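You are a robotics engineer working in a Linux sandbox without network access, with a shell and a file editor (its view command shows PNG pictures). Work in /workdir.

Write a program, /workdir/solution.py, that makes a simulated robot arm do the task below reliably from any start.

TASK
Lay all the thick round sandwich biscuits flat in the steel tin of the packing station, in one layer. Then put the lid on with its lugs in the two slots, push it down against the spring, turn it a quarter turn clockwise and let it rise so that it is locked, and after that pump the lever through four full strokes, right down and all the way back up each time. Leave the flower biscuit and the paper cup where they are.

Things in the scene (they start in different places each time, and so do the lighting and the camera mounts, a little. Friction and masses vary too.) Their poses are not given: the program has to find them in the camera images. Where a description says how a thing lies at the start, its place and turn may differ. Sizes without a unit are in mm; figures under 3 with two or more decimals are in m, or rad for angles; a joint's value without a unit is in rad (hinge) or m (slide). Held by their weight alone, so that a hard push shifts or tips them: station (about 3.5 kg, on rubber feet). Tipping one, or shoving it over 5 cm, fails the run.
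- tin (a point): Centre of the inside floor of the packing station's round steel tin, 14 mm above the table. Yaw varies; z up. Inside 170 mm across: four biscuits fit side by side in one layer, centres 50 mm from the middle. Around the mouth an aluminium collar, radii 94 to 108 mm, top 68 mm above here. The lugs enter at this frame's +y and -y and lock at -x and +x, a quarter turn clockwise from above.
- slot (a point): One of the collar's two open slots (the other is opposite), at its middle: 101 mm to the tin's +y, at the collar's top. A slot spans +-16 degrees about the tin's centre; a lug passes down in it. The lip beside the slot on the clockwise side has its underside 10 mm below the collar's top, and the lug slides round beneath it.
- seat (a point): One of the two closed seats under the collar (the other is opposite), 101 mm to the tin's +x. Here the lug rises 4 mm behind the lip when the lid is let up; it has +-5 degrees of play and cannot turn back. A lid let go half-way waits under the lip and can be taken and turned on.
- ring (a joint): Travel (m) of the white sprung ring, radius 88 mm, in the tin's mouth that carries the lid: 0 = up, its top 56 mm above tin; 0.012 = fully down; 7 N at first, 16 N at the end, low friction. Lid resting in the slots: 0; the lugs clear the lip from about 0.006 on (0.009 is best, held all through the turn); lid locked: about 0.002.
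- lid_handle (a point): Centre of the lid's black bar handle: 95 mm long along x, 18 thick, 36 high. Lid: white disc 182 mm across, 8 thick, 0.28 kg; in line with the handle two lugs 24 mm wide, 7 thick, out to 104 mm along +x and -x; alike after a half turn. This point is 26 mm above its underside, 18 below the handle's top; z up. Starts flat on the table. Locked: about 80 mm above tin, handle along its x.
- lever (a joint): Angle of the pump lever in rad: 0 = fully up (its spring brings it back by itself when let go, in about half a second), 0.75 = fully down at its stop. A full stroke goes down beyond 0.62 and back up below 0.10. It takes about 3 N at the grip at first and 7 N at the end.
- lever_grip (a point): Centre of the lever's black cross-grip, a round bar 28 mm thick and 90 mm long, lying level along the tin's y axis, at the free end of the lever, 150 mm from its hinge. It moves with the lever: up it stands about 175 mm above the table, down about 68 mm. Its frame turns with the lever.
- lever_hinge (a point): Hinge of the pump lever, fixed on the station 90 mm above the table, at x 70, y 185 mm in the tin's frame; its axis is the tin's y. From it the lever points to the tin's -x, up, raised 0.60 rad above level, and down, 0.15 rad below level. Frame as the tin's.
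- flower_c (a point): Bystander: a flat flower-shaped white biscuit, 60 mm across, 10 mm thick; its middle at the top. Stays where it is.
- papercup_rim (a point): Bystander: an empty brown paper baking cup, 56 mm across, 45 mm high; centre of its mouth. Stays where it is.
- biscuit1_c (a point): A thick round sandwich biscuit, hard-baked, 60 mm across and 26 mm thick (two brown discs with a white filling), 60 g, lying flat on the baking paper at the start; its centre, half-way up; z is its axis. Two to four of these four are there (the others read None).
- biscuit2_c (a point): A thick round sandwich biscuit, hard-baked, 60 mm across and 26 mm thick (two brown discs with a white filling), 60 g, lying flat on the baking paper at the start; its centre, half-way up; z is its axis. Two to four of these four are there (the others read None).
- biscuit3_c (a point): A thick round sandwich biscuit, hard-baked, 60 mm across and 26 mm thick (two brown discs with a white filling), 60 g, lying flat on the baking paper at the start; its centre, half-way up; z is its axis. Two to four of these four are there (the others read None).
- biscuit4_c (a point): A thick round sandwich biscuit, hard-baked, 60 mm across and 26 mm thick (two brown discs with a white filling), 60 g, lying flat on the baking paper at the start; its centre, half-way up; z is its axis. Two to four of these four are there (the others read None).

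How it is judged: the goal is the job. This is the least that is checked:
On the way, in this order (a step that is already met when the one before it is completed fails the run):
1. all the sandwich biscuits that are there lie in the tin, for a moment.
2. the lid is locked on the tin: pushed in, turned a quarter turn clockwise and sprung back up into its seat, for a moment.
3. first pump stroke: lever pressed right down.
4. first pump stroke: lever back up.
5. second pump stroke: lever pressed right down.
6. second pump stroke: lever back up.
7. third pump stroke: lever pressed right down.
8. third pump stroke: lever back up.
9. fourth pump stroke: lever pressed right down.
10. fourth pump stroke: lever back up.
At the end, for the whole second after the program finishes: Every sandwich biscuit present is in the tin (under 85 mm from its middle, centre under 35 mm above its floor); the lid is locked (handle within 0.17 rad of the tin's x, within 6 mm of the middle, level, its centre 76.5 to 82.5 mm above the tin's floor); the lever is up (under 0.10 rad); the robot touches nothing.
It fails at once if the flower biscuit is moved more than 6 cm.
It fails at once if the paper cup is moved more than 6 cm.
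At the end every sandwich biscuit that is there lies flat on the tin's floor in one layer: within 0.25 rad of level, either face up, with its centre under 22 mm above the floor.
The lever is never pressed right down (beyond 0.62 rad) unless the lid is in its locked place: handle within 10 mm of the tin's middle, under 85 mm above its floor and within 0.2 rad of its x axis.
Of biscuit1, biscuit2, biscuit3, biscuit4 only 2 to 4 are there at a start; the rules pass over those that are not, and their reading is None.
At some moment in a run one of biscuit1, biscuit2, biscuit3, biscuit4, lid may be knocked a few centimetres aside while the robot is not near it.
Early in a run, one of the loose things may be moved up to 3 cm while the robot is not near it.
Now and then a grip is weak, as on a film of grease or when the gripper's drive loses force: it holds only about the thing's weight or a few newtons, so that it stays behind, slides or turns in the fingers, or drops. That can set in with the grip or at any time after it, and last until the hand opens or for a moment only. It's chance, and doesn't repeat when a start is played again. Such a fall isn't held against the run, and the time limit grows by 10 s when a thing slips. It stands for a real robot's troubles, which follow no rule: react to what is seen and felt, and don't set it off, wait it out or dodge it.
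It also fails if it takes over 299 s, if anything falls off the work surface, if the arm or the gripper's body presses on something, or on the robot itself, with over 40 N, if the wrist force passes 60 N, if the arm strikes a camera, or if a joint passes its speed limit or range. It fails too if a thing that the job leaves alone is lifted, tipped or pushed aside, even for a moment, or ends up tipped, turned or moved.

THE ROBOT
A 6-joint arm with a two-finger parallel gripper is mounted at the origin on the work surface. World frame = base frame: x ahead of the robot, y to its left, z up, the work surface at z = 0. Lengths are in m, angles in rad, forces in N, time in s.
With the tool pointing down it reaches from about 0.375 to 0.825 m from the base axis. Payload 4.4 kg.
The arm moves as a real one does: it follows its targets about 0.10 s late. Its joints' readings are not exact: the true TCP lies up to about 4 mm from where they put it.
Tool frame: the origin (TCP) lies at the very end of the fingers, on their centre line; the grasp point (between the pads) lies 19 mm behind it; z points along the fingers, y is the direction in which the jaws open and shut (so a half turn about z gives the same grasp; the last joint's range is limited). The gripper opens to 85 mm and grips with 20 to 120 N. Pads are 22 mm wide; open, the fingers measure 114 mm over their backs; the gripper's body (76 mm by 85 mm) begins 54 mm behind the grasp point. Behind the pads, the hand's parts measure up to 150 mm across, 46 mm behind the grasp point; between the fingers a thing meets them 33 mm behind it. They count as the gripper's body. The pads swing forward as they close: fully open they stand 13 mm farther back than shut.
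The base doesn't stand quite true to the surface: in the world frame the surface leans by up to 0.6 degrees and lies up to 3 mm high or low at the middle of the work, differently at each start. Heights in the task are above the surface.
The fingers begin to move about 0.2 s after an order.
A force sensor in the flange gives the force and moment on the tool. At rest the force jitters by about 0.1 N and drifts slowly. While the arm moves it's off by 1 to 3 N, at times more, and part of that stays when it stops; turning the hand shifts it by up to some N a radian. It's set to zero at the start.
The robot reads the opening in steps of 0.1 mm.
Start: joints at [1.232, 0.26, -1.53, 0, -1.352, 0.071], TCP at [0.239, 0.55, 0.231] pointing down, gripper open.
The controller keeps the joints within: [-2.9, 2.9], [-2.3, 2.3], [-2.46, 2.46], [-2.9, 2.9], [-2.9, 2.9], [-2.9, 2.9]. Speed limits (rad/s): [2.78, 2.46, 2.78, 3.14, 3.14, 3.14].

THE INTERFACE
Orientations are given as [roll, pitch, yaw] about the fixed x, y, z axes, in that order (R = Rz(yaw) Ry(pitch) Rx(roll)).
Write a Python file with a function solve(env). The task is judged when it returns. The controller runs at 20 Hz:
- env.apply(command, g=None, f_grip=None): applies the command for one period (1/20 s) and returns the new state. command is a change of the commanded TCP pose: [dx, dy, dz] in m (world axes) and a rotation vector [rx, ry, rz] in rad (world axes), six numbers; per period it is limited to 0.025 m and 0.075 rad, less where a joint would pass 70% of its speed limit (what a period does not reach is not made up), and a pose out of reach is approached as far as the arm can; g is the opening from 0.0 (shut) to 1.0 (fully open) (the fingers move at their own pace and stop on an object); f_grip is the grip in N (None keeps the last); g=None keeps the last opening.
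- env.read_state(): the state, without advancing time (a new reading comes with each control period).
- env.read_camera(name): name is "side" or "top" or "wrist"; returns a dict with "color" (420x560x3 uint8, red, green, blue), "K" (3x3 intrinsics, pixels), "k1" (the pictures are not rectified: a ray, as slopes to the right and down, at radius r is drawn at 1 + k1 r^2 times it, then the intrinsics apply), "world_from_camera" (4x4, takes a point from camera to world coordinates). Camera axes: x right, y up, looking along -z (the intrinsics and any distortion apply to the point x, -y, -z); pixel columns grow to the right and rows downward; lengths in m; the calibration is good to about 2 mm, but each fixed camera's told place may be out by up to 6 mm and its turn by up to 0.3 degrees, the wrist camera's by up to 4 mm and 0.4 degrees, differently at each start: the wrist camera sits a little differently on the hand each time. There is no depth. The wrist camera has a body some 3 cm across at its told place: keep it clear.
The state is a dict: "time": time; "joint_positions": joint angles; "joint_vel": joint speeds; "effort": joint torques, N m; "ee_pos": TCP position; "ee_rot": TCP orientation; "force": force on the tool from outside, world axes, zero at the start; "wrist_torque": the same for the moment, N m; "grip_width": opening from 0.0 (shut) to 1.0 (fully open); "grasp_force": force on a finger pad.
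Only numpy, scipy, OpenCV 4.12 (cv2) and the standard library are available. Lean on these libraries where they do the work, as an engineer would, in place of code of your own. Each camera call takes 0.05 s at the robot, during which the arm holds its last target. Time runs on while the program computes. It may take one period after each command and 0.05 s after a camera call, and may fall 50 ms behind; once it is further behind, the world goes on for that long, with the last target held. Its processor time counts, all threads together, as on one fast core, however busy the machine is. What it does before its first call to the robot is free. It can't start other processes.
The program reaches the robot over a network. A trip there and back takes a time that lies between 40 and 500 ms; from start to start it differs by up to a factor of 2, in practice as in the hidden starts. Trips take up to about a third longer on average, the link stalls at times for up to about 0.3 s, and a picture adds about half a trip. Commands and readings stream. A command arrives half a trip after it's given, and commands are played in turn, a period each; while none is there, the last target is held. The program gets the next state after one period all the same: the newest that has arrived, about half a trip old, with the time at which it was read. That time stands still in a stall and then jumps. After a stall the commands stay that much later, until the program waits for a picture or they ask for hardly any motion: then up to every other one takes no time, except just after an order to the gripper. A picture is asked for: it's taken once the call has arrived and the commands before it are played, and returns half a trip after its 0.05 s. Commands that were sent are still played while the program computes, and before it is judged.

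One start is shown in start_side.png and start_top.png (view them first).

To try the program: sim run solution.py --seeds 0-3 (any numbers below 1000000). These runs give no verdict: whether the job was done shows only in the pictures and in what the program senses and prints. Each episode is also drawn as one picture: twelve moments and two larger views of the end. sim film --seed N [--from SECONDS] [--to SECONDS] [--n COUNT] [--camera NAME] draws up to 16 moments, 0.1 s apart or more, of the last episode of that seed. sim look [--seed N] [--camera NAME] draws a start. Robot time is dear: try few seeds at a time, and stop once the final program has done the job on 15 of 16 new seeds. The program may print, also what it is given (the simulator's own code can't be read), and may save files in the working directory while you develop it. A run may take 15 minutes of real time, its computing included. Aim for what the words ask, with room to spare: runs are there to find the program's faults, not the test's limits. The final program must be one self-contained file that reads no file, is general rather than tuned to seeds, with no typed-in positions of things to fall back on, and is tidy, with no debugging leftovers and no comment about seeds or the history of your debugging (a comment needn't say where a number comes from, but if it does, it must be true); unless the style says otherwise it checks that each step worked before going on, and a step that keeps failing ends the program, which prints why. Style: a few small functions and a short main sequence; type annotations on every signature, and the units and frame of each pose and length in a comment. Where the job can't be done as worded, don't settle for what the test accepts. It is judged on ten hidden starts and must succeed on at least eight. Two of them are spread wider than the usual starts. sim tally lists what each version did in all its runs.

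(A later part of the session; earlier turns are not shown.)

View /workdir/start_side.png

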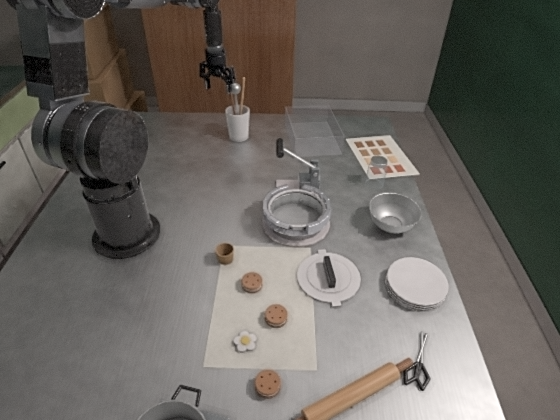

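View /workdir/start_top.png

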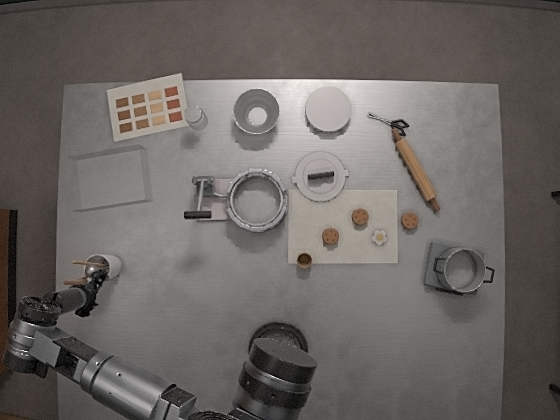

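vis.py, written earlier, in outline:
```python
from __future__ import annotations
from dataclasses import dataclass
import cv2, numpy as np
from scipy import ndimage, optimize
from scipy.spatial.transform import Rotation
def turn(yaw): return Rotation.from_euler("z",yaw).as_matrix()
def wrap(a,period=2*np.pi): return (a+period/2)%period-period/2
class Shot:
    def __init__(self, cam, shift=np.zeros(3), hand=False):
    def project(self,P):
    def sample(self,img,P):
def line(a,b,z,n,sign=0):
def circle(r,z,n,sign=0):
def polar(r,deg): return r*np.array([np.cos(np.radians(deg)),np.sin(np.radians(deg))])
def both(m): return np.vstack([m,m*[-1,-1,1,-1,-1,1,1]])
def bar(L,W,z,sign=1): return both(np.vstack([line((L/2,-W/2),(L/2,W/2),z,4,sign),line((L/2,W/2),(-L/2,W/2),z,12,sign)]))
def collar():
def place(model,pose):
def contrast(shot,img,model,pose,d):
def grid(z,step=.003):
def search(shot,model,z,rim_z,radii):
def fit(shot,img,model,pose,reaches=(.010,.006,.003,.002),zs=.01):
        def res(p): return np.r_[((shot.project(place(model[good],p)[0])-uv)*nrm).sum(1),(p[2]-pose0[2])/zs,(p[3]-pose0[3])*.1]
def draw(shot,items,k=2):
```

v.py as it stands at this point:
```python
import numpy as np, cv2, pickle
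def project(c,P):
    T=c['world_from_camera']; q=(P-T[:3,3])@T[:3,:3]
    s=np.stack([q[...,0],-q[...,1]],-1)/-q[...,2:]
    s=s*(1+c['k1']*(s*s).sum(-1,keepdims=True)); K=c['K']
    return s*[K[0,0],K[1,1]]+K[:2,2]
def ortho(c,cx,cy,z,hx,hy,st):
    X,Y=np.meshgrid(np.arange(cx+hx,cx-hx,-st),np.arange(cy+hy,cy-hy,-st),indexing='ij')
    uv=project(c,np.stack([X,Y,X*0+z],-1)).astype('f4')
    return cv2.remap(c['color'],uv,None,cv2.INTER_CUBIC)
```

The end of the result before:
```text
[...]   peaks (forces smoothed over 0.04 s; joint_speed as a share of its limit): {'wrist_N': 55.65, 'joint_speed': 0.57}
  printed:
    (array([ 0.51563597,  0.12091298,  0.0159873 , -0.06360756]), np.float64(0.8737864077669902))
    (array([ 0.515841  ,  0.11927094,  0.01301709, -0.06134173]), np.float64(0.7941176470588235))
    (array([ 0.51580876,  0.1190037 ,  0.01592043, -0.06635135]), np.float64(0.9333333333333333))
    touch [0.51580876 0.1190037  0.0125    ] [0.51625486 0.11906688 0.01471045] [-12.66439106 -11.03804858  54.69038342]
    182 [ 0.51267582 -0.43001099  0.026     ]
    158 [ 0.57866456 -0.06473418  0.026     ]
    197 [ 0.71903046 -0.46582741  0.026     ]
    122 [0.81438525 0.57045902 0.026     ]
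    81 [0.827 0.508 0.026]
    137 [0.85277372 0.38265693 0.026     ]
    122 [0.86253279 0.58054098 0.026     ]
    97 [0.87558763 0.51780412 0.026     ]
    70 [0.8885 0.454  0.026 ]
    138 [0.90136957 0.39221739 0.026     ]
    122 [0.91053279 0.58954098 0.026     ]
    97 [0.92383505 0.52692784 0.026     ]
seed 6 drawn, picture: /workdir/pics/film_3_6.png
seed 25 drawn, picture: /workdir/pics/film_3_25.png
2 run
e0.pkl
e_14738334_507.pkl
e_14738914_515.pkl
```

```bash
cd /workdir; cat > t2.py <<'E'
from vis import *; import pickle,glob
np.set_printoptions(suppress=True,linewidth=200,precision=4)
rows=[]
for f in sorted(glob.glob('data/e_*')):
    o=pickle.load(open(f,'rb')); print(o.keys()); L=o['log']
    I=[o[k]['color'][...,::-1] for k in ['grip','tin0','tin2','lid','b0','b1','b2','tinlow']]
    rows+=[np.hstack(I[:4]),np.hstack(I[4:])]
    i=L[:,13].argmax()
    for r in L[i-22:i+16]: print(round(r[0],2),r[3]*1e3,r[5:8]*1e3,r[11:14],r[14])
    print()
    for r in L[10:90:2]: print(round(r[0],2),r[1:4]*1e3,(r[5:8]-r[1:4])*1e3,r[11:14])
cv2.imwrite('m.png',cv2.resize(np.vstack(rows),None,fx=.85,fy=.85))
E
python3 t2.py
```

View /workdir/m.png

```text
dict_keys(['top', 'side', 'grip', 'tin0', 'tin1', 'tin2', 'tinlow', 'lid', 'b0', 'b1', 'b2', 'log'])
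19.42 12.749999999999984 [509.1575   7.0887  15.2755] [0.411  0.7412 0.6769] 0.0
19.48 12.499999999999984 [509.1971   7.0915  15.0054] [0.455  0.894  0.6797] 0.0
19.53 12.249999999999982 [509.2321   7.0951  14.7767] [0.2878 0.769  0.6374] 0.0
19.58 11.999999999999982 [509.261    7.0972  14.5842] [0.6973 0.9082 0.6782] 0.0
19.63 11.749999999999982 [509.2974   7.1009  14.3143] [0.3238 0.9714 0.727 ] 0.0
19.68 11.499999999999982 [509.325    7.1048  14.1223] [0.3211 1.0389 0.6901] 0.0
19.73 11.249999999999982 [509.3568   7.1071  13.8883] [0.5899 1.1743 0.7995] 0.0
19.78 10.999999999999982 [509.396    7.1111  13.6197] [-0.0172  1.4014  0.4628] 0.0
19.82 10.749999999999982 [509.4229   7.1144  13.426 ] [0.5283 1.3391 0.8821] 0.0
19.88 10.499999999999982 [509.4594   7.1179  13.1551] [0.538  1.1129 0.7098] 0.0
19.92 10.249999999999982 [509.3827   7.1057  12.8916] [ 2.0541  1.9474 10.4904] -0.0
19.97 10.249999999999982 [509.3938   7.0986  12.7509] [ 0.1316  2.9353 30.009 ] -0.0
20.02 10.249999999999982 [509.4169   7.0999  12.7371] [-1.393   2.7398 32.1874] -0.0
20.08 10.249999999999982 [509.441    7.1012  12.7345] [-2.5172  2.5929 33.0197] 0.0
20.12 10.249999999999982 [509.4573   7.1055  12.7285] [-3.7691  2.1551 33.4107] 0.0
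20.18 10.249999999999982 [509.4696   7.1031  12.7256] [-4.7466  2.1955 33.9288] 0.0
20.23 10.249999999999982 [509.4763   7.1063  12.725 ] [-4.7975  2.2684 33.9879] 0.0
20.28 10.249999999999982 [509.4751   7.1066  12.723 ] [-4.6735  2.2513 34.0098] 0.0
20.32 10.249999999999982 [509.4786   7.1059  12.7262] [-5.073   2.3082 34.3046] 0.0
20.38 10.249999999999982 [509.4787   7.1052  12.7257] [-5.0523  2.2325 34.031 ] 0.0
20.42 10.249999999999982 [509.4778   7.1075  12.7248] [-5.1286  2.1757 34.0155] 0.0
20.48 11.464011863425906 [509.4773   7.1063  12.7247] [-5.014   2.1073 34.1803] 0.0
20.52 14.967303240740723 [509.4764   7.1068  12.7243] [-5.0726  2.005  34.3584] 0.0
20.58 20.551757812499982 [509.4786   7.106   12.7258] [-5.0434  2.3711 34.14  ] 0.0
20.62 28.00925925925924 [509.477    7.107   12.7254] [-5.0369  1.9641 34.0271] 0.0
20.68 37.13169126157405 [509.4795   7.1068  12.7264] [-5.0526  1.9409 34.1216] 0.0
20.73 47.71093749999998 [509.4803   7.1072  12.7462] [-4.7928  2.1072 30.4379] 0.0
20.78 59.53888165509257 [508.8599   7.0571  13.358 ] [ 1.1547  0.873  -1.3545] -0.0
20.82 72.40740740740739 [506.7077   6.8457  15.1694] [ 1.4142  1.0048 -2.0401] 0.056065573770491796
20.88 86.10839843749999 [502.9035   6.4728  20.4671] [-0.8325  0.581  -1.2142] 0.15639344262295082
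20.92 100.4337384259259 [500.8995   6.2763  26.379 ] [-0.7568 -0.0948 -0.1589] 0.22868852459016392
20.98 115.17531105324072 [498.9042   6.0827  35.458 ] [ 0.1875  1.4715 -1.6063] 0.31721311475409836
21.02 130.125 [497.7376   5.9688  46.7473] [0.6964 1.4038 0.1217] 0.4042622950819672
21.08 145.07468894675924 [497.8206   5.9798  60.0365] [-0.6163  0.7366 -0.1422] 0.49131147540983605
21.12 159.81626157407405 [498.7885   6.0736  74.7762] [-0.0511  0.7027 -0.6309] 0.5783606557377049
21.18 174.14160156250003 [500.0739   6.2035  90.3299] [ 0.309  -0.0566 -1.0669] 0.6654098360655738
21.22 187.8425925925926 [501.2625   6.3183 106.163 ] [-0.4606  0.9872  0.2741] 0.750983606557377
21.28 200.71111834490742 [502.3005   6.4236 124.5111] [ 1.7159 -0.6364  0.0734] 0.8468852459016393

1.55 [238.9317 550.0198 301.2757] [ -0.0354  -0.0948 -40.7283] [-0.2882  0.332  -0.8588]
1.66 [238.9317 550.0198 309.5556] [  0.4311   1.2289 -27.4129] [0.0321 0.9309 0.8342]
1.76 [238.9317 550.0198 310.7218] [  0.6201   1.7628 -11.2964] [-0.5472 -0.2216  0.3383]
1.86 [238.9317 550.0198 310.7218] [ 0.7463  2.1164 -0.0193] [-0.5625 -1.1874  1.9162]
1.95 [238.9317 550.0198 310.7218] [0.7715 2.1863 3.5504] [0.2072 0.3681 0.919 ]
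2.05 [238.9317 550.0198 310.7218] [0.6035 1.7206 3.5712] [-0.0154 -0.1344 -0.0142]
2.16 [238.9317 550.0198 310.7218] [0.5766 1.6414 3.5753] [-0.09    0.2496 -0.2247]
2.26 [238.9317 550.0198 310.7218] [0.5718 1.6276 3.5766] [-0.0581  0.2367 -0.149 ]
2.36 [239.2949 549.2184 310.703 ] [0.2063 2.4247 3.5928] [-0.2503  0.1432 -0.0124]
2.46 [242.0925 543.0453 310.558 ] [-2.5906  8.5945  3.7377] [-0.0381 -0.0537 -0.2843]
2.56 [247.4115 531.3085 310.2823] [-7.9919 20.0953  3.6956] [ 0.2543  0.0981 -0.0039]
2.66 [254.9638 514.6438 309.8909] [-15.5256  33.2771   0.3548] [-0.7351  0.4199  1.1514]
2.76 [264.4612 493.6871 309.3987] [-21.6736  43.2669  -4.2246] [-1.7165  0.1228 -1.6342]
2.86 [275.6156 469.0742 308.8206] [-26.051   51.0952  -4.9212] [-0.2646 -0.1634 -0.2316]
2.95 [288.1387 441.441  308.1716] [-30.3821  61.0803  -2.6005] [-0.8272 -0.5795  0.508 ]
3.06 [301.7424 411.4234 307.4666] [-32.6964  66.4962  -0.0321] [-0.7173  0.8701 -0.1864]
3.17 [316.1386 379.6571 306.7205] [-34.2325  69.6085   0.9118] [-2.3832  1.4841  1.0679]
3.26 [331.039  346.7781 305.9482] [-37.2369  75.6729   1.1248] [-2.5179 -0.6092 -1.4648]
3.37 [346.1556 313.4222 305.1648] [-37.3308  75.2261   1.2371] [-0.0397  0.3726 -0.1479]
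3.46 [361.2002 280.2253 304.3851] [-39.04    78.7013   1.613 ] [ 0.4313  0.8683 -0.0998]
3.57 [375.8845 247.8232 303.6241] [-37.4121  75.4488   1.9429] [0.146  0.3835 2.0097]
3.66 [389.9205 216.8518 302.8966] [-37.5009  76.207    2.2394] [-0.3     0.806  -0.9299]
3.75 [403.0199 187.9469 302.2178] [-36.8527  75.2446   2.3878] [-1.6975  1.3408  0.2466]
3.86 [414.8947 161.7444 301.6023] [-33.172   67.1892   2.2552] [-0.4049  0.3158  1.2556]
3.96 [425.2565 138.8801 301.0653] [-30.2283  60.0905   2.0021] [ 0.0759 -0.0334 -1.8789]
4.06 [433.8174 119.9899 300.6216] [-26.7938  51.3219   1.8718] [ 1.0847  0.2712 -0.2493]
4.15 [440.2891 105.7097 300.2862] [-24.3365  42.5554   2.0257] [-0.2318 -0.4421  1.9779]
4.26 [444.3834  96.6752 300.074 ] [-20.4315  28.2084   0.1751] [-0.6145  1.1774  1.6627]
4.35 [445.8122  93.5225 300.    ] [-16.3988  15.8201  -1.9619] [-0.9204 -0.4431  1.0943]
4.46 [445.8122  93.5225 300.    ] [-10.6732   3.3798  -2.9158] [-0.0717  0.335   0.9011]
4.56 [445.8122  93.5225 300.    ] [-6.0521 -1.5636 -2.4624] [0.0588 0.0564 0.19  ]
4.66 [445.8122  93.5225 300.    ] [-3.0642 -1.3506 -1.0173] [-0.5048  0.5542  0.3192]
4.76 [445.8122  93.5225 300.    ] [-1.5019 -0.8674  0.0645] [-0.3484  0.1272  0.0689]
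4.86 [445.8122  93.5225 300.    ] [-0.8665 -0.6721  0.4924] [-0.3307  0.4033  0.2308]
4.96 [445.8122  93.5225 300.    ] [-0.5231 -0.5645  0.595 ] [-0.8451  0.2513 -0.0647]
5.33 [446.9084  88.8601 300.2329] [-0.9749  4.3524  0.2107] [-0.7352 -0.0637 -0.0755]
5.43 [449.914   76.0763 300.8715] [-4.0036 17.4563 -0.3928] [-0.5799  0.099  -0.4188]
5.53 [454.4048  56.9758 301.8257] [-8.2427 36.0424 -1.17  ] [-0.1041  1.1331  0.1676]
5.63 [459.9564  33.3634 303.0053] [-11.4866  51.573   -1.6448] [-1.3453  1.8476  0.7723]
5.73 [466.1445   7.0438 304.3201] [-13.0911  60.8026  -1.9068] [-0.0412  0.3893  0.7576]
dict_keys(['top', 'side', 'grip', 'tin0', 'tin1', 'tin2', 'tinlow', 'lid', 'b0', 'b1', 'b2', 'log'])
18.53 15.749999999999986 [516.8054 119.2692  18.5084] [-1.9399 -8.902   0.6627] 0.0
18.58 15.499999999999986 [516.3763 119.1311  18.0313] [-1.819  -9.3218  0.3574] 0.0
18.62 15.249999999999986 [516.0532 119.0306  17.6198] [-1.8481 -9.194   0.3619] 0.0
18.67 14.999999999999986 [515.8573 118.9681  17.2469] [-1.9578 -9.4466  0.3511] 0.0
18.73 14.749999999999986 [515.846  118.9644  16.9493] [-1.8285 -9.4592  0.5547] 0.0
18.77 14.499999999999986 [515.8892 118.9799  16.7307] [-1.7016 -9.2637  0.6277] 0.0
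18.83 14.249999999999986 [515.9359 118.9906  16.4749] [-1.954  -9.2406  0.5326] 0.0
18.88 13.999999999999984 [515.9666 119.0019  16.2913] [-2.1174 -9.7806  0.1568] 0.0
18.92 13.749999999999984 [516.0027 119.0134  16.0683] [-2.2229 -9.3544  0.573 ] 0.0
18.98 13.499999999999984 [516.0413 119.0248  15.803 ] [-2.0052 -9.4899  0.714 ] 0.0
19.02 13.249999999999984 [516.0705 119.0326  15.6129] [-2.1011 -9.3246  0.5945] 0.0
19.08 12.999999999999984 [516.1057 119.0464  15.3413] [-2.1353 -9.5068  0.8248] 0.0
19.12 12.749999999999984 [516.129  119.0539  15.1451] [-2.1337 -9.6104  0.7514] 0.0
19.18 12.499999999999984 [516.1308 119.0471  14.9811] [-3.5625 -8.819  14.0824] 0.0
19.23 12.499999999999984 [516.149  119.0487  14.9048] [-4.9705 -8.9568 24.8151] 0.0
19.27 12.499999999999984 [516.1707 119.0518  14.8896] [-6.1362 -9.5905 27.4024] 0.0
19.32 12.499999999999984 [516.1904 119.0603  14.8844] [-7.4274 -9.9513 28.3611] 0.0
19.38 12.499999999999984 [516.2106 119.0663  14.8815] [ -8.6468 -10.4346  29.0644] 0.0
19.42 12.499999999999984 [516.2319 119.0709  14.8724] [ -9.9646 -11.0557  30.3062] 0.0
19.47 12.499999999999984 [516.2459 119.071   14.8201] [-11.1829 -10.7902  39.1851] 0.0
19.52 12.499999999999984 [516.2507 119.0661  14.7305] [-12.1523 -10.3897  52.9328] 0.0
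19.58 12.499999999999984 [516.2554 119.067   14.713 ] [-12.298  -10.5182  55.1669] 0.0
19.62 12.499999999999984 [516.2529 119.0672  14.7096] [-12.3196 -10.558   55.1903] 0.0
19.68 12.499999999999984 [516.2549 119.0669  14.7104] [-12.2981 -10.6717  55.0567] 0.0
19.73 13.702618634259242 [516.2565 119.0672  14.712 ] [-12.3494 -10.6213  55.0123] 0.0
19.77 17.17303240740739 [516.2554 119.067   14.71  ] [-12.6134 -10.5844  55.1328] 0.0
19.82 22.705078124999982 [516.2571 119.067   14.7124] [-12.3256 -10.6718  54.8645] 0.0
19.88 30.092592592592574 [516.2559 119.0665  14.7104] [-12.3549 -10.5783  55.0504] 0.0
19.92 39.12941261574072 [516.2556 119.0674  14.7113] [-12.4558 -10.437   55.1077] 0.0
19.98 49.609374999999986 [516.2585 119.0689  14.7378] [-12.5007 -10.5795  50.8836] 0.0
20.02 61.3263165509259 [516.1548 119.0544  14.9756] [-4.7634 -9.3733 14.5241] 0.0
20.08 74.07407407407406 [514.3245 118.4784  17.0172] [-1.2607 -8.7243 -0.4265] 0.056065573770491796
20.12 87.64648437499999 [511.9289 117.7179  20.2008] [-1.6031 -9.75   -0.677 ] 0.12688524590163935
20.15 101.83738425925924 [510.0139 117.1092  23.9802] [-1.6925 -8.5434  0.0206] 0.1844262295081967
20.15 116.44061053240739 [510.0139 117.1092  23.9802] [-1.6925 -8.5434  0.0206] 0.1844262295081967
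20.15 131.24999999999997 [510.0139 117.1092  23.9802] [-1.6925 -8.5434  0.0206] 0.1844262295081967
20.15 146.05938946759252 [510.0139 117.1092  23.9802] [-1.6925 -8.5434  0.0206] 0.1844262295081967
20.38 160.66261574074068 [510.2715 117.2013  75.6034] [-1.8835 -8.4586  0.4534] 0.5931147540983607

1.56 [238.9332 550.0188 301.2769] [ -1.1205  -3.1747 -58.8533] [ 0.0822 -1.3995  0.0621]
1.65 [238.9332 550.0188 309.5568] [ -0.4225  -1.1942 -49.7025] [-1.2419 -0.1752 -0.1667]
1.76 [238.9332 550.0188 310.723 ] [  0.3621   1.03   -28.4034] [0.0317 0.1821 0.2567]
1.85 [238.9332 550.0188 310.723 ] [  0.5373   1.5296 -12.6621] [-0.5835 -0.1118  0.8861]
1.94 [238.9332 550.0188 310.723 ] [ 0.6053  1.7201 -1.8114] [-0.3906  0.4506 -0.5205]
2.04 [238.9332 550.0188 310.723 ] [0.6904 1.9624 3.1187] [-0.1717  0.0788  0.2874]
2.15 [238.9332 550.0188 310.723 ] [0.523  1.4923 3.2921] [-0.0119  0.3409 -0.5217]
2.25 [238.9332 550.0188 310.723 ] [0.4915 1.4035 3.293 ] [-0.3057  0.3156 -0.3149]
2.35 [239.5159 549.0909 310.694 ] [-0.0977  2.308   3.3241] [-0.1027  0.3508 -0.3015]
2.44 [243.9617 542.0124 310.4732] [-4.5507  9.3785  3.5457] [-0.5365  0.1502 -0.2736]
2.55 [252.3005 528.7355 310.0591] [-12.8892  22.6521   3.9613] [-0.394   0.1759 -0.2972]
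2.65 [263.9556 510.1784 309.4802] [-23.8747  39.1527   2.6572] [-0.9114  0.6576  1.549 ]
2.76 [278.3503 487.2594 308.7653] [-32.619   49.9808  -2.0599] [-0.8108  1.0491 -1.1333]
2.86 [294.9077 460.8968 307.9429] [-39.5398  57.779   -3.6622] [-1.5107  0.7004 -0.2513]
2.95 [313.0512 432.0089 307.0418] [-45.6701  67.7266  -2.0855] [-2.3544  0.468  -1.6877]
3.05 [332.2041 401.514  306.0906] [-49.484   74.0072   0.2156] [-0.8976  1.8369  0.7863]
3.15 [351.7894 370.3304 305.1179] [-51.9026  77.7742   1.587 ] [-0.999   3.8772  1.1268]
3.25 [371.2306 339.3764 304.1523] [-52.9132  78.9996   2.115 ] [-2.0855  1.2197  1.1404]
3.35 [389.9509 309.5702 303.2225] [-52.4329  77.8514   2.3461] [-0.5142  2.5636  1.4957]
3.45 [407.3735 281.8302 302.3572] [-50.417   74.3725   2.5117] [-1.2488  1.6376  2.1393]
3.55 [422.9216 257.0746 301.585 ] [-46.865   68.5295   2.555 ] [-1.4982 -1.677  -1.7679]
3.65 [436.0186 236.2218 300.9345] [-41.7776  60.289    2.3659] [-2.6277  0.057  -0.2958]
3.73 [446.0877 220.1899 300.4344] [-37.8111  53.8872   2.0615] [-1.0232 -0.287  -0.5332]
3.85 [452.552  209.8974 300.1134] [-27.0203  36.5729   1.7733] [-2.064   1.2357 -0.7102]
3.95 [454.835  206.2625 300.    ] [-18.0615  20.6515   1.7695] [-0.165   0.7121 -0.5478]
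4.05 [454.835  206.2625 300.    ] [-10.5251   6.0576   0.5544] [-1.9118  0.0738  0.3308]
4.14 [454.835  206.2625 300.    ] [-6.4648 -1.6385 -1.2651] [-1.3361  0.0732 -0.1033]
4.25 [454.835  206.2625 300.    ] [-3.9913 -2.7689 -2.2256] [-1.6629  0.8181 -0.1869]
4.36 [454.835  206.2625 300.    ] [-1.8896 -1.5973 -1.0107] [-1.7634  1.1581  0.2898]
4.45 [454.835  206.2625 300.    ] [-0.7267 -0.9434  0.0404] [-1.8301  0.78   -0.3234]
4.55 [454.835  206.2625 300.    ] [-0.2539 -0.6787  0.4322] [-2.2223  0.0169 -0.1355]
4.93 [455.9227 201.5942 300.2329] [-0.8114  4.3832  0.5922] [-2.0216 -0.0443  0.014 ]
5.03 [458.9051 188.794  300.8715] [-3.9193 17.5924 -0.0173] [-2.2063  0.1438  0.017 ]
5.13 [463.3611 169.6689 301.8257] [-8.3279 36.612  -0.9693] [-1.9401  0.5447 -0.5872]
5.23 [468.8697 146.0262 303.0053] [-11.3059  54.5814  -2.139 ] [-2.7261  1.775  -1.1721]
5.33 [475.0099 119.6728 304.3201] [-11.1658  65.995   -2.3682] [-2.1145  1.5403 -1.5138]
5.43 [481.3606  92.4158 305.6799] [-11.133   73.1795  -2.1981] [-0.7661  1.3588 -0.5905]
5.53 [487.5008  66.0624 306.9947] [-10.7365  74.9058  -1.9317] [-2.0416  1.5936  1.8034]
5.63 [493.0094  42.4196 308.1743] [-9.4858 71.1552 -1.3737] [-0.8343  2.1059  1.2438]
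5.72 [497.4654  23.2946 309.1285] [-9.6242 64.3149 -2.1889] [-2.0258  1.8045  1.2183]
```

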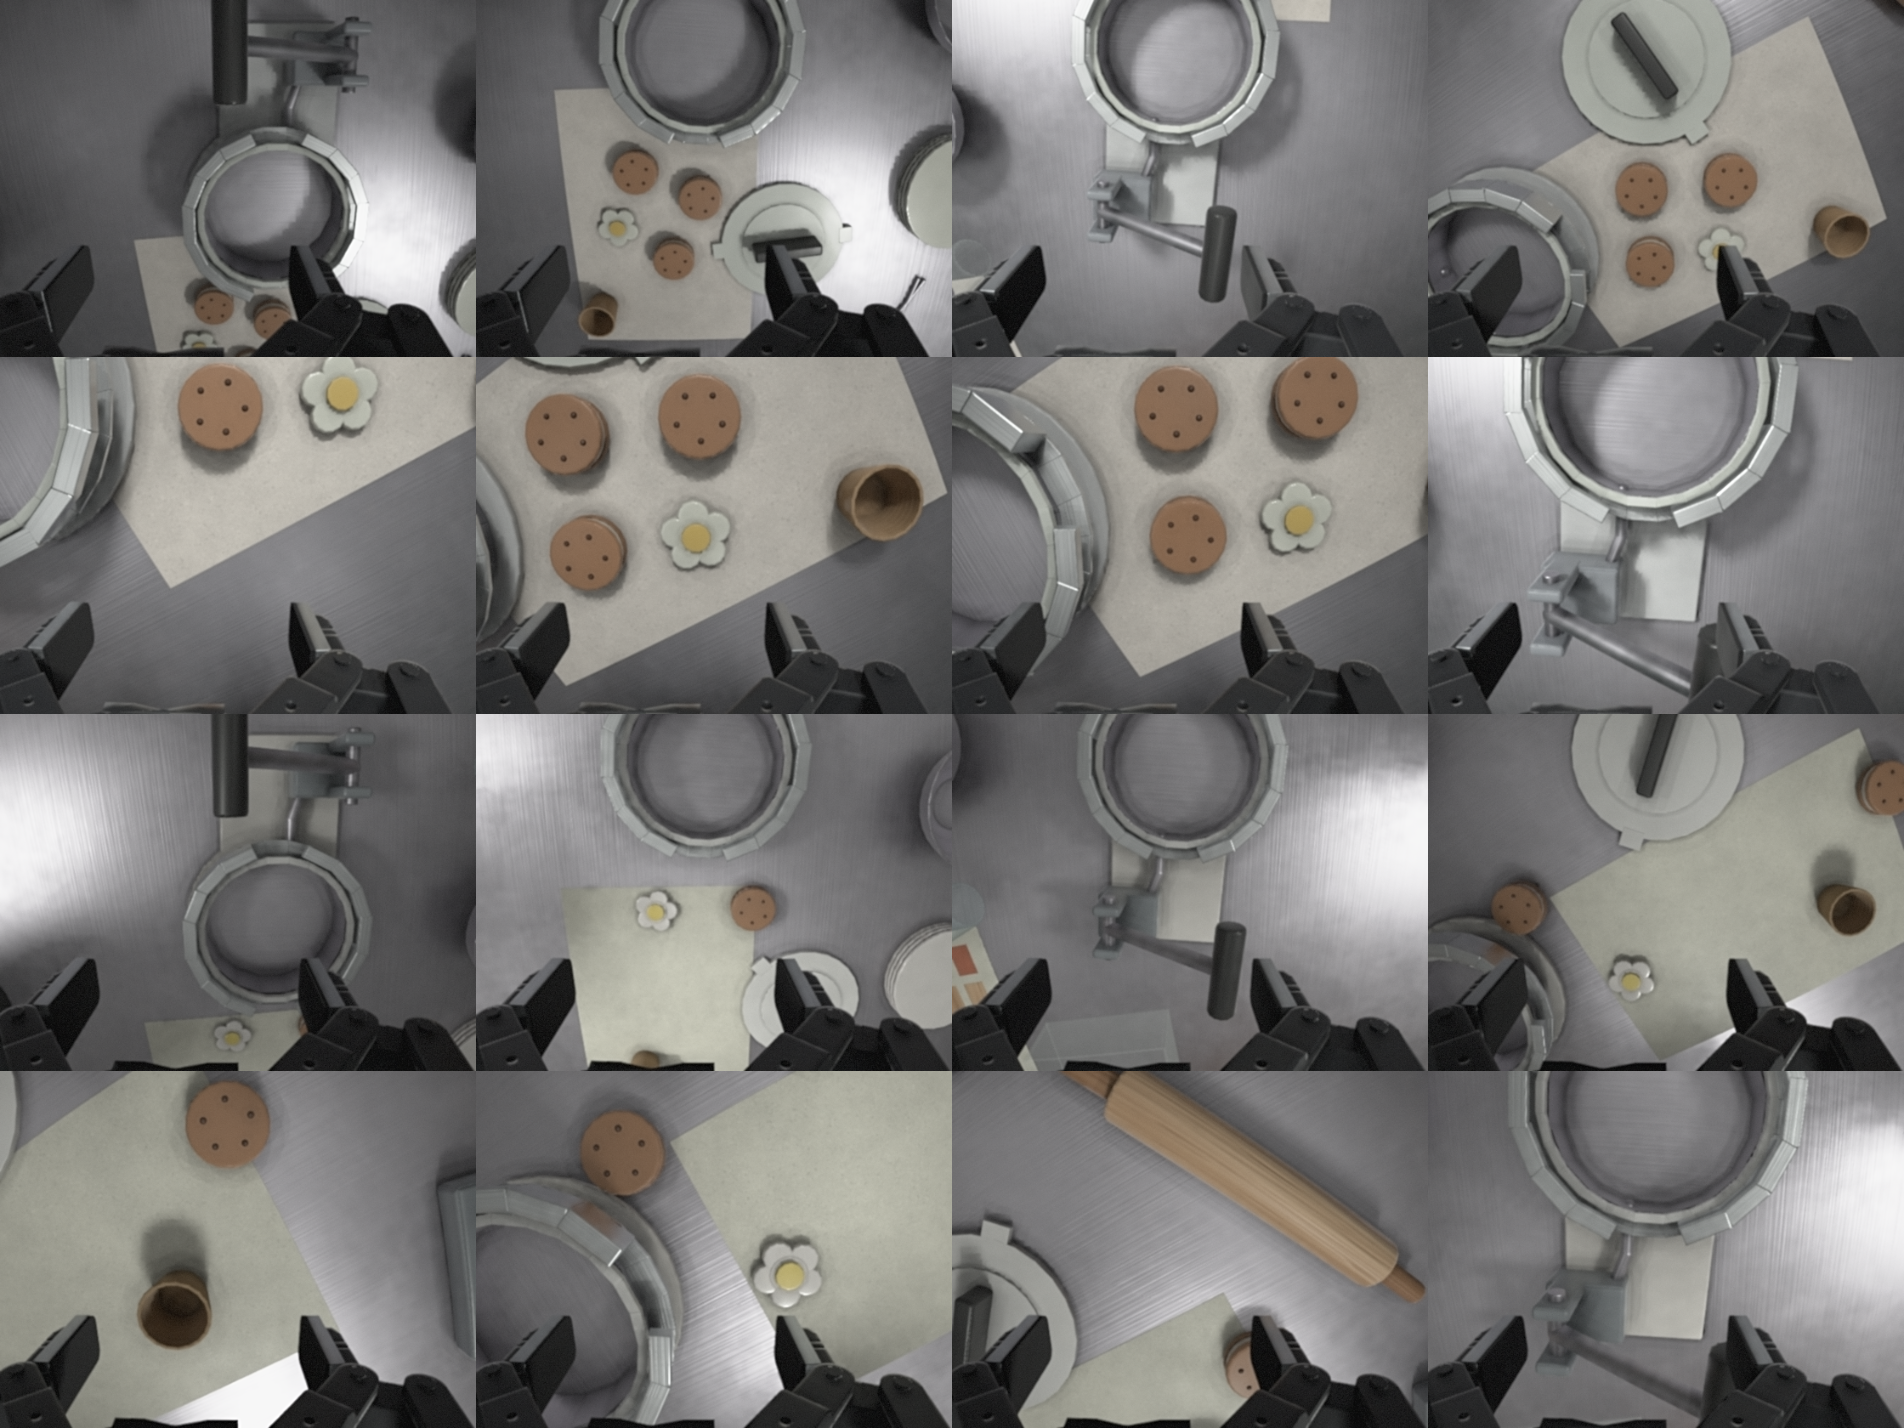

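```bash
cd /workdir; cat > t3.py <<'E'
from vis import *; import pickle,glob
np.set_printoptions(suppress=True,linewidth=200,precision=2)
o=pickle.load(open('data/e0.pkl','rb')); c=dict(o[0]); G=grid(.026); pts=[]
for s in range(36):
    c['color']=cv2.imread(f'tops/{s}.png')[...,::-1]; sh=Shot(c)
    w=sh.sample(sh.warm,G); gb=sh.sample(sh.gb,G); g=sh.sample(sh.gray,G)
    m=ndimage.binary_opening(w>.3,iterations=2); lab,n=ndimage.label(m); t=[]
    for i in range(1,n+1):
        k=lab==i; a=k.sum(); p=G[k].mean(0)
        if a>90 and p[1]<.2:
            k=ndimage.binary_erosion(k,iterations=2)
            t.append(f'[{a} w{np.median(w[k]):.2f} h{np.median(gb[k]/w[k]):.2f} g{np.median(g[k]):.1f} s{g[k].std():.2f}]')
    print(s,*t)
for f in sorted(glob.glob('data/e_*')):
  o=pickle.load(open(f,'rb'))
  for key in ['lid','b0','b1','b2']:
    sh=Shot(o[key]); m=ndimage.binary_opening(sh.warm>.25,iterations=3); lab,n=ndimage.label(m);t=[]
    for i in range(1,n+1):
        k=lab==i;a=k.sum()
        if a>300:
            k=ndimage.binary_erosion(k,iterations=4)
            t.append(f'[{a} w{np.median(sh.warm[k]):.2f} h{np.median(sh.gb[k]/sh.warm[k]):.2f} s{sh.gray[k].std():.2f} {np.median(sh.rgb[k],0)}]')
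    print(key,np.median(sh.rgb.reshape(-1,3),0),*t)
E
python3 t3.py
```

```text
0 [223 w0.63 h0.51 g4.1 s0.15] [283 w0.52 h0.49 g4.6 s0.05] [275 w0.54 h0.49 g4.6 s0.05] [1352 w0.40 h0.53 g4.8 s0.22] [279 w0.52 h0.49 g4.6 s0.05] [286 w0.53 h0.49 g4.6 s0.05]
1 [271 w0.51 h0.47 g4.6 s0.05] [271 w0.48 h0.46 g4.7 s0.03] [220 w0.58 h0.51 g4.3 s0.12] [1341 w0.40 h0.59 g5.0 s0.18]
2 [276 w0.54 h0.50 g4.6 s0.04] [197 w0.65 h0.56 g3.9 s0.13] [263 w0.55 h0.50 g4.6 s0.04] [1462 w0.41 h0.59 g4.8 s0.17] [271 w0.56 h0.50 g4.6 s0.04]
3 [270 w0.53 h0.53 g4.7 s0.04] [178 w0.54 h0.57 g4.1 s0.10] [251 w0.51 h0.52 g4.8 s0.04] [1192 w0.37 h0.64 g5.0 s0.16]
4 [257 w0.51 h0.51 g5.0 s0.03] [174 w0.55 h0.55 g4.3 s0.18] [258 w0.47 h0.50 g5.0 s0.03] [1165 w0.38 h0.59 g5.1 s0.14] [252 w0.48 h0.50 g4.9 s0.03]
5 [303 w0.56 h0.52 g4.6 s0.04] [1225 w0.36 h0.64 g4.9 s0.17] [231 w0.63 h0.60 g4.2 s0.21] [291 w0.54 h0.52 g4.7 s0.04]
6 [240 w0.42 h0.51 g4.8 s0.03] [992 w0.35 h0.59 g5.0 s0.10] [213 w0.42 h0.50 g4.7 s0.04]
7 [271 w0.53 h0.48 g4.7 s0.03] [268 w0.52 h0.48 g4.8 s0.04] [180 w0.60 h0.57 g4.0 s0.15] [263 w0.51 h0.48 g4.8 s0.05] [1272 w0.42 h0.56 g4.9 s0.16]
8 [318 w0.54 h0.48 g4.7 s0.07] [310 w0.56 h0.48 g4.6 s0.05] [237 w0.70 h0.53 g3.9 s0.27] [315 w0.58 h0.49 g4.6 s0.04] [1261 w0.41 h0.54 g4.9 s0.18] [300 w0.57 h0.48 g4.6 s0.04]
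9 [205 w0.61 h0.53 g4.2 s0.16] [265 w0.54 h0.48 g4.7 s0.04] [268 w0.56 h0.49 g4.8 s0.04] [273 w0.51 h0.47 g4.7 s0.04] [269 w0.54 h0.48 g4.7 s0.04] [1169 w0.37 h0.52 g5.0 s0.17]
10 [281 w0.46 h0.48 g4.6 s0.04] [186 w0.41 h0.49 g4.2 s0.08] [295 w0.49 h0.49 g4.6 s0.04] [274 w0.48 h0.48 g4.6 s0.04] [1390 w0.46 h0.57 g4.9 s0.18]
11 [272 w0.49 h0.47 g4.8 s0.05] [296 w0.52 h0.48 g4.7 s0.04] [282 w0.53 h0.48 g4.7 s0.04] [294 w0.53 h0.49 g4.7 s0.03] [1348 w0.42 h0.55 g5.0 s0.20] [203 w0.62 h0.53 g4.2 s0.15]
12 [264 w0.53 h0.46 g4.7 s0.04] [204 w0.63 h0.49 g4.0 s0.25] [1103 w0.40 h0.52 g4.8 s0.23] [279 w0.51 h0.45 g4.8 s0.06]
13 [160 w0.37 h0.43 g4.2 s0.07] [251 w0.46 h0.41 g4.5 s0.03] [240 w0.46 h0.42 g4.6 s0.04] [265 w0.47 h0.41 g4.5 s0.03] [1040 w0.37 h0.53 g4.8 s0.11] [249 w0.47 h0.42 g4.5 s0.03]
14 [186 w0.61 h0.55 g4.1 s0.20] [264 w0.53 h0.51 g4.8 s0.04] [276 w0.53 h0.51 g4.8 s0.04] [282 w0.54 h0.51 g4.8 s0.04] [264 w0.53 h0.51 g4.8 s0.04] [887 w0.35 h0.62 g5.0 s0.12]
15 [183 w0.40 h0.46 g4.8 s0.03]
16 [250 w0.41 h0.41 g4.8 s0.06] [208 w0.66 h0.54 g4.1 s0.30] [179 w0.34 h0.39 g4.9 s0.06] [1315 w0.45 h0.55 g4.7 s0.17]
17 [248 w0.46 h0.48 g4.8 s0.03] [258 w0.47 h0.48 g4.7 s0.03] [166 w0.37 h0.55 g4.2 s0.11] [1191 w0.35 h0.58 g4.9 s0.13]
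18 [213 w0.54 h0.52 g4.2 s0.10] [281 w0.51 h0.48 g4.8 s0.04] [282 w0.49 h0.48 g4.9 s0.04] [283 w0.52 h0.49 g4.9 s0.04] [294 w0.50 h0.48 g4.9 s0.03] [1101 w0.36 h0.64 g5.0 s0.13]
19 [243 w0.48 h0.47 g4.7 s0.04] [197 w0.68 h0.55 g3.8 s0.45] [244 w0.40 h0.44 g4.8 s0.05] [1167 w0.41 h0.54 g4.8 s0.13]
20 [248 w0.48 h0.49 g4.7 s0.04] [163 w0.36 h0.46 g4.8 s0.02] [274 w0.54 h0.50 g4.6 s0.04] [187 w0.39 h0.47 g4.8 s0.03] [735 w0.34 h0.61 g4.9 s0.08]
21 [254 w0.47 h0.50 g4.7 s0.04] [197 w0.49 h0.53 g4.2 s0.13] [215 w0.43 h0.48 g4.8 s0.04] [271 w0.49 h0.50 g4.7 s0.04] [253 w0.46 h0.49 g4.8 s0.04] [1138 w0.36 h0.57 g4.9 s0.15]
22 [277 w0.55 h0.49 g4.7 s0.03] [207 w0.61 h0.53 g4.0 s0.15] [1243 w0.40 h0.58 g4.9 s0.14] [292 w0.57 h0.49 g4.7 s0.04]
23 [213 w0.64 h0.55 g4.1 s0.33] [289 w0.55 h0.52 g4.7 s0.04] [1147 w0.42 h0.65 g4.8 s0.18] [222 w0.41 h0.48 g4.8 s0.05]
24 [238 w0.44 h0.49 g4.6 s0.05] [161 w0.36 h0.47 g4.4 s0.06] [1319 w0.40 h0.64 g4.8 s0.18] [297 w0.56 h0.51 g4.5 s0.05]
25 [166 w0.36 h0.51 g4.4 s0.09] [246 w0.46 h0.49 g4.9 s0.03] [247 w0.43 h0.48 g4.9 s0.03] [235 w0.42 h0.48 g4.9 s0.03] [233 w0.32 h0.51 g5.1 s0.03]
26 [238 w0.47 h0.48 g4.8 s0.04] [226 w0.48 h0.48 g4.7 s0.04] [162 w0.39 h0.49 g4.4 s0.16] [1065 w0.38 h0.59 g5.0 s0.09]
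27 [203 w0.72 h0.50 g3.8 s0.19] [273 w0.56 h0.48 g4.6 s0.04] [277 w0.55 h0.49 g4.7 s0.03] [262 w0.53 h0.48 g4.7 s0.04] [1284 w0.41 h0.59 g4.8 s0.17]
28 [194 w0.63 h0.60 g4.1 s0.10] [268 w0.51 h0.50 g4.7 s0.05] [264 w0.52 h0.50 g4.7 s0.04] [976 w0.37 h0.62 g4.8 s0.19]
29 [316 w0.57 h0.51 g4.6 s0.04] [215 w0.63 h0.57 g4.1 s0.13] [1294 w0.45 h0.55 g4.8 s0.12] [307 w0.56 h0.50 g4.7 s0.04]
30 [261 w0.50 h0.48 g4.7 s0.04] [165 w0.39 h0.54 g4.2 s0.15] [258 w0.46 h0.47 g4.8 s0.05] [1106 w0.42 h0.60 g4.8 s0.17]
31 [251 w0.51 h0.50 g4.7 s0.05] [252 w0.54 h0.51 g4.7 s0.05] [196 w0.68 h0.53 g3.9 s0.28] [259 w0.53 h0.51 g4.7 s0.04] [926 w0.36 h0.67 g4.9 s0.20] [272 w0.53 h0.50 g4.7 s0.04]
32 [196 w0.56 h0.54 g4.2 s0.28] [253 w0.54 h0.50 g4.6 s0.04] [269 w0.53 h0.50 g4.6 s0.04] [277 w0.56 h0.50 g4.6 s0.03] [115 w0.44 h0.45 g4.4 s0.12] [481 w0.33 h0.62 g4.8 s0.05] [289 w0.54 h0.50 g4.6 s0.04] [127 w0.43 h0.44 g4.4 s0.23]
33 [281 w0.49 h0.49 g4.6 s0.04] [281 w0.52 h0.49 g4.6 s0.05] [219 w0.55 h0.52 g4.4 s0.15] [277 w0.52 h0.50 g4.7 s0.04] [1303 w0.40 h0.58 g4.9 s0.18] [285 w0.52 h0.49 g4.8 s0.04]
34 [212 w0.41 h0.47 g4.7 s0.03] [178 w0.38 h0.46 g4.8 s0.03] [184 w0.37 h0.45 g4.8 s0.03]
35 [262 w0.45 h0.47 g4.9 s0.03] [260 w0.42 h0.45 g4.9 s0.02] [251 w0.43 h0.46 g4.9 s0.03] [252 w0.43 h0.45 g4.9 s0.04] [660 w0.33 h0.58 g5.0 s0.03]
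lid [122. 117. 118.] [3098 w0.46 h0.47 s0.07 [130. 101.  79.]] [3038 w0.46 h0.47 s0.07 [127.  99.  77.]] [2833 w0.42 h0.55 s0.26 [93. 76. 58.]] [2462 w0.47 h0.47 s0.07 [124.  96.  74.]]
b0 [119. 117. 116.] [7982 w0.45 h0.50 s0.11 [147. 116.  92.]] [1227 w0.56 h0.79 s0.01 [181. 160. 101.]]
b1 [132. 111. 108.] [7201 w0.38 h0.45 s0.10 [135. 106.  84.]] [6657 w0.36 h0.45 s0.10 [130. 103.  82.]] [6478 w0.38 h0.55 s0.32 [82. 66. 49.]] [5453 w0.39 h0.46 s0.10 [134. 104.  82.]] [862 w0.52 h0.80 s0.01 [169. 149.  91.]]
b2 [132. 120. 119.] [7314 w0.39 h0.45 s0.10 [131. 103.  81.]] [7422 w0.37 h0.44 s0.10 [135. 107.  85.]] [6240 w0.41 h0.46 s0.09 [133. 104.  80.]] [895 w0.52 h0.79 s0.01 [166. 146.  89.]]
lid [123. 122. 121.] [2484 w0.43 h0.46 s0.08 [114.  89.  69.]] [2727 w0.42 h0.46 s0.10 [97. 76. 60.]] [2972 w0.42 h0.56 s0.24 [55. 44. 32.]] [323 w0.46 h0.85 s0.01 [159. 148.  94.]]
b0 [140. 140. 135.] [7834 w0.40 h0.46 s0.10 [122.  96.  76.]] [5997 w0.46 h0.55 s0.29 [51. 39. 27.]]
b1 [134. 133. 130.] [7598 w0.42 h0.47 s0.11 [114.  90.  71.]] [830 w0.44 h0.84 s0.02 [186. 174. 116.]]
b2 [124. 121. 118.] [27665 w0.35 h0.61 s0.14 [146. 123.  98.]] [1254 w0.30 h0.51 s0.16 [139. 118. 101.]]
```

```bash
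cd /workdir; cat > t2.py <<'E'
from vis import *; import pickle,glob
np.set_printoptions(suppress=True,linewidth=200,precision=1)
for f in sorted(glob.glob('data/e_*'))[1:]:
    o=pickle.load(open(f,'rb')); L=o['log']
    still=np.r_[False,np.abs(np.diff(L[:,1:5],axis=0)).sum(1)<1e-9]
    for i in range(1,len(L)-1):
        if still[i] and not still[i+1]:
            print(round(L[i,0],2),L[i,1:4]*1e3,[ (L[j,5:8]-L[j,1:4])*1e3 for j in (i-6,i-3,i)],wrap(L[i,8:11]-[np.pi,0,L[i,4]])*1e3,L[i,11:14])
    i=L[:,13].argmax()
    for r in L[i-105:i-10:3]: print(round(r[0],2),r[3]*1e3,(r[5:8]-r[1:4])*1e3,r[11:14])
E
python3 t2.py; python3 -c "
from v import *; import glob
o=pickle.load(open(sorted(glob.glob('data/e_*'))[0],'rb'))
a=cv2.resize(o['b1']['color'][:280,:420],None,fx=2.4,fy=2.4,interpolation=2); b=cv2.resize(o['tin0']['color'][100:380,230:480],None,fx=2.4,fy=2.4,interpolation=2)
cv2.imwrite('m.png',np.hstack([a,b])[...,::-1])"
```

View /workdir/m.png

```text
2.3 [238.9 550.  310.7] [array([0.7, 1.9, 1.9]), array([0.5, 1.5, 3.3]), array([0.5, 1.4, 3.3])] [ 0.4 -5.   0. ] [-0.5  0.4 -0.4]
4.55 [454.8 206.3 300. ] [array([-4. , -2.8, -2.2]), array([-1.3, -1.2, -0.5]), array([-0.3, -0.7,  0.4])] [ 1.2  0.7 -1.4] [-2.2  0.  -0.1]
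6.53 [501.5   5.8 310. ] [array([ 1.6,  0.7, -0.6]), array([ 0.9,  0.7, -0.5]), array([ 0.5,  0.6, -0.5])] [1.1 0.  0.6] [-2.3  0.6  0.1]
9.22 [404.1 133.3 310. ] [array([3. , 0.4, 4.9]), array([ 1.4, -0.1,  2.8]), array([0.7, 0.1, 1.9])] [ 1.3 -2.7 -0.7] [ 3.2 -4.8  0.2]
11.89 [531.5 230.8 310. ] [array([-2.1, -0.8, -4.8]), array([-1.2, -0.3, -3.5]), array([-0.6,  0. , -2.3])] [-4.5 -2.2  0.1] [-2.4 -9.7 -0.1]
13.58 [530.7 231.5 200. ] [array([-0.2, -0.3,  6.2]), array([-0.7, -0.1,  0. ]), array([-0.4,  0.1,  0. ])] [-1.5 -0.7  0.3] [-2.  -9.4  0.2]
16.07 [515.8 119.   28. ] [array([-1.5,  0. , -0.9]), array([-1.5,  0. , -0.9]), array([-1.5,  0. , -0.9])] [-3.  -0.9  0.4] [-1.7 -9.2  0.4]
19.68 [515.8 119.   12.5] [array([0.4, 0.1, 2.4]), array([0.4, 0.1, 2.2]), array([0.4, 0.1, 2.2])] [ 0.2  0.  -0.5] [-12.3 -10.7  55.1]
21.48 [515.8 119.  250. ] [array([ 0. , -0. , -6.5]), array([ 0.3,  0. , -1.7]), array([-0.2, -0.1, -1.7])] [-3.3 -1.  -0.6] [-1.9 -9.3  0. ]
23.38 [ 561.7 -153.1  240. ] [array([-0.9,  2.4,  2.4]), array([-0.9,  2.3,  2.3]), array([0. , 2.1, 2.3])] [ 0.3 -0.6  3. ] [ 2.2 -6.5  0.4]
25.6 [ 438.7 -372.5  130. ] [array([-3.1,  1. , -2.4]), array([-3. ,  0.9, -2.3]), array([-2.7,  0.7, -2. ])] [ 0.7  5.1 -2.3] [ 2.3 -6.6  0.4]
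28.0 [504.7  -7.2 130. ] [array([-1.3,  1.1,  2.7]), array([0.3, 2. , 1. ]), array([-0. ,  1.7,  0.1])] [ 0.3 -0.3  3. ] [ 2.5 -7.1  0.5]
14.38 125.69496619083401 [ 5.8 37.4 52.1] [ -3.  -10.    1.6]
14.52 90.8039068369647 [ 4.9 40.  59.1] [-2.3 -8.6  1.6]
14.68 59.40195341848235 [ 6.3 38.9 60.2] [ -1.1 -10.7   0.9]
14.82 36.72276483846731 [ 4.9 31.9 49.7] [-2.6 -9.2 -0.1]
14.98 27.999999999999996 [ 2.  17.6 27.4] [-3.2 -9.5  0.3]
15.12 27.999999999999996 [-1.2  3.9  5.9] [-1.2 -8.7 -0.2]
15.28 27.999999999999996 [-1.7 -0.1 -0.9] [-2.1 -9.3 -0. ]
15.43 27.999999999999996 [-1.5  0.  -0.9] [-2.  -9.   0.5]
15.58 27.999999999999996 [-1.5  0.  -0.9] [-2.  -9.   0.6]
15.72 27.999999999999996 [-1.5  0.  -0.9] [-1.7 -9.2  0.4]
15.88 27.999999999999996 [-1.5  0.  -0.9] [-2.1 -9.5  0.5]
16.02 27.999999999999996 [-1.5  0.  -0.9] [-1.8 -9.1  0.5]
16.18 27.499999999999996 [-1.4  0.  -0.3] [-1.7 -9.4  0.4]
16.32 26.749999999999996 [-1.   0.2  1.1] [-1.9 -9.5  0.1]
16.46 25.999999999999996 [-0.8  0.2  1.9] [-1.9 -9.4  0.3]
16.61 25.249999999999993 [-0.   0.5  2.7] [-2.2 -9.8 -0.2]
16.77 24.499999999999993 [1.6 1.  4.2] [-2.  -9.7 -0.1]
16.93 23.749999999999993 [2.  1.1 4.6] [-2.2 -9.4  0.5]
17.05 22.999999999999993 [1.6 0.6 3.9] [-2.2 -9.9  0.3]
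17.23 22.249999999999993 [0.9 0.2 2.2] [-2.4 -9.4  0.3]
17.38 21.499999999999993 [0.8 0.2 2.4] [-2.2 -9.   0.6]
17.52 20.74999999999999 [1.3 0.3 3.2] [-1.9 -9.3 -0. ]
17.68 19.99999999999999 [1.5 0.4 3.4] [-2.6 -9.4 -0.2]
17.82 19.24999999999999 [1.3 0.4 3. ] [-2.2 -9.1  0.3]
17.97 18.49999999999999 [1.3 0.4 2.9] [-2.  -9.5  0.4]
18.12 17.74999999999999 [1.5 0.4 3.2] [-2.  -9.7  0.1]
18.27 16.999999999999986 [1.7 0.5 3.3] [-2.1 -9.2  0.1]
18.42 16.249999999999986 [1.8 0.5 3.4] [-2.  -9.4  0.6]
18.58 15.499999999999986 [0.6 0.1 2.5] [-1.8 -9.3  0.4]
18.73 14.749999999999986 [ 0.  -0.   2.2] [-1.8 -9.5  0.6]
18.88 13.999999999999984 [ 0.2 -0.   2.3] [-2.1 -9.8  0.2]
19.02 13.249999999999984 [0.3 0.  2.4] [-2.1 -9.3  0.6]
```

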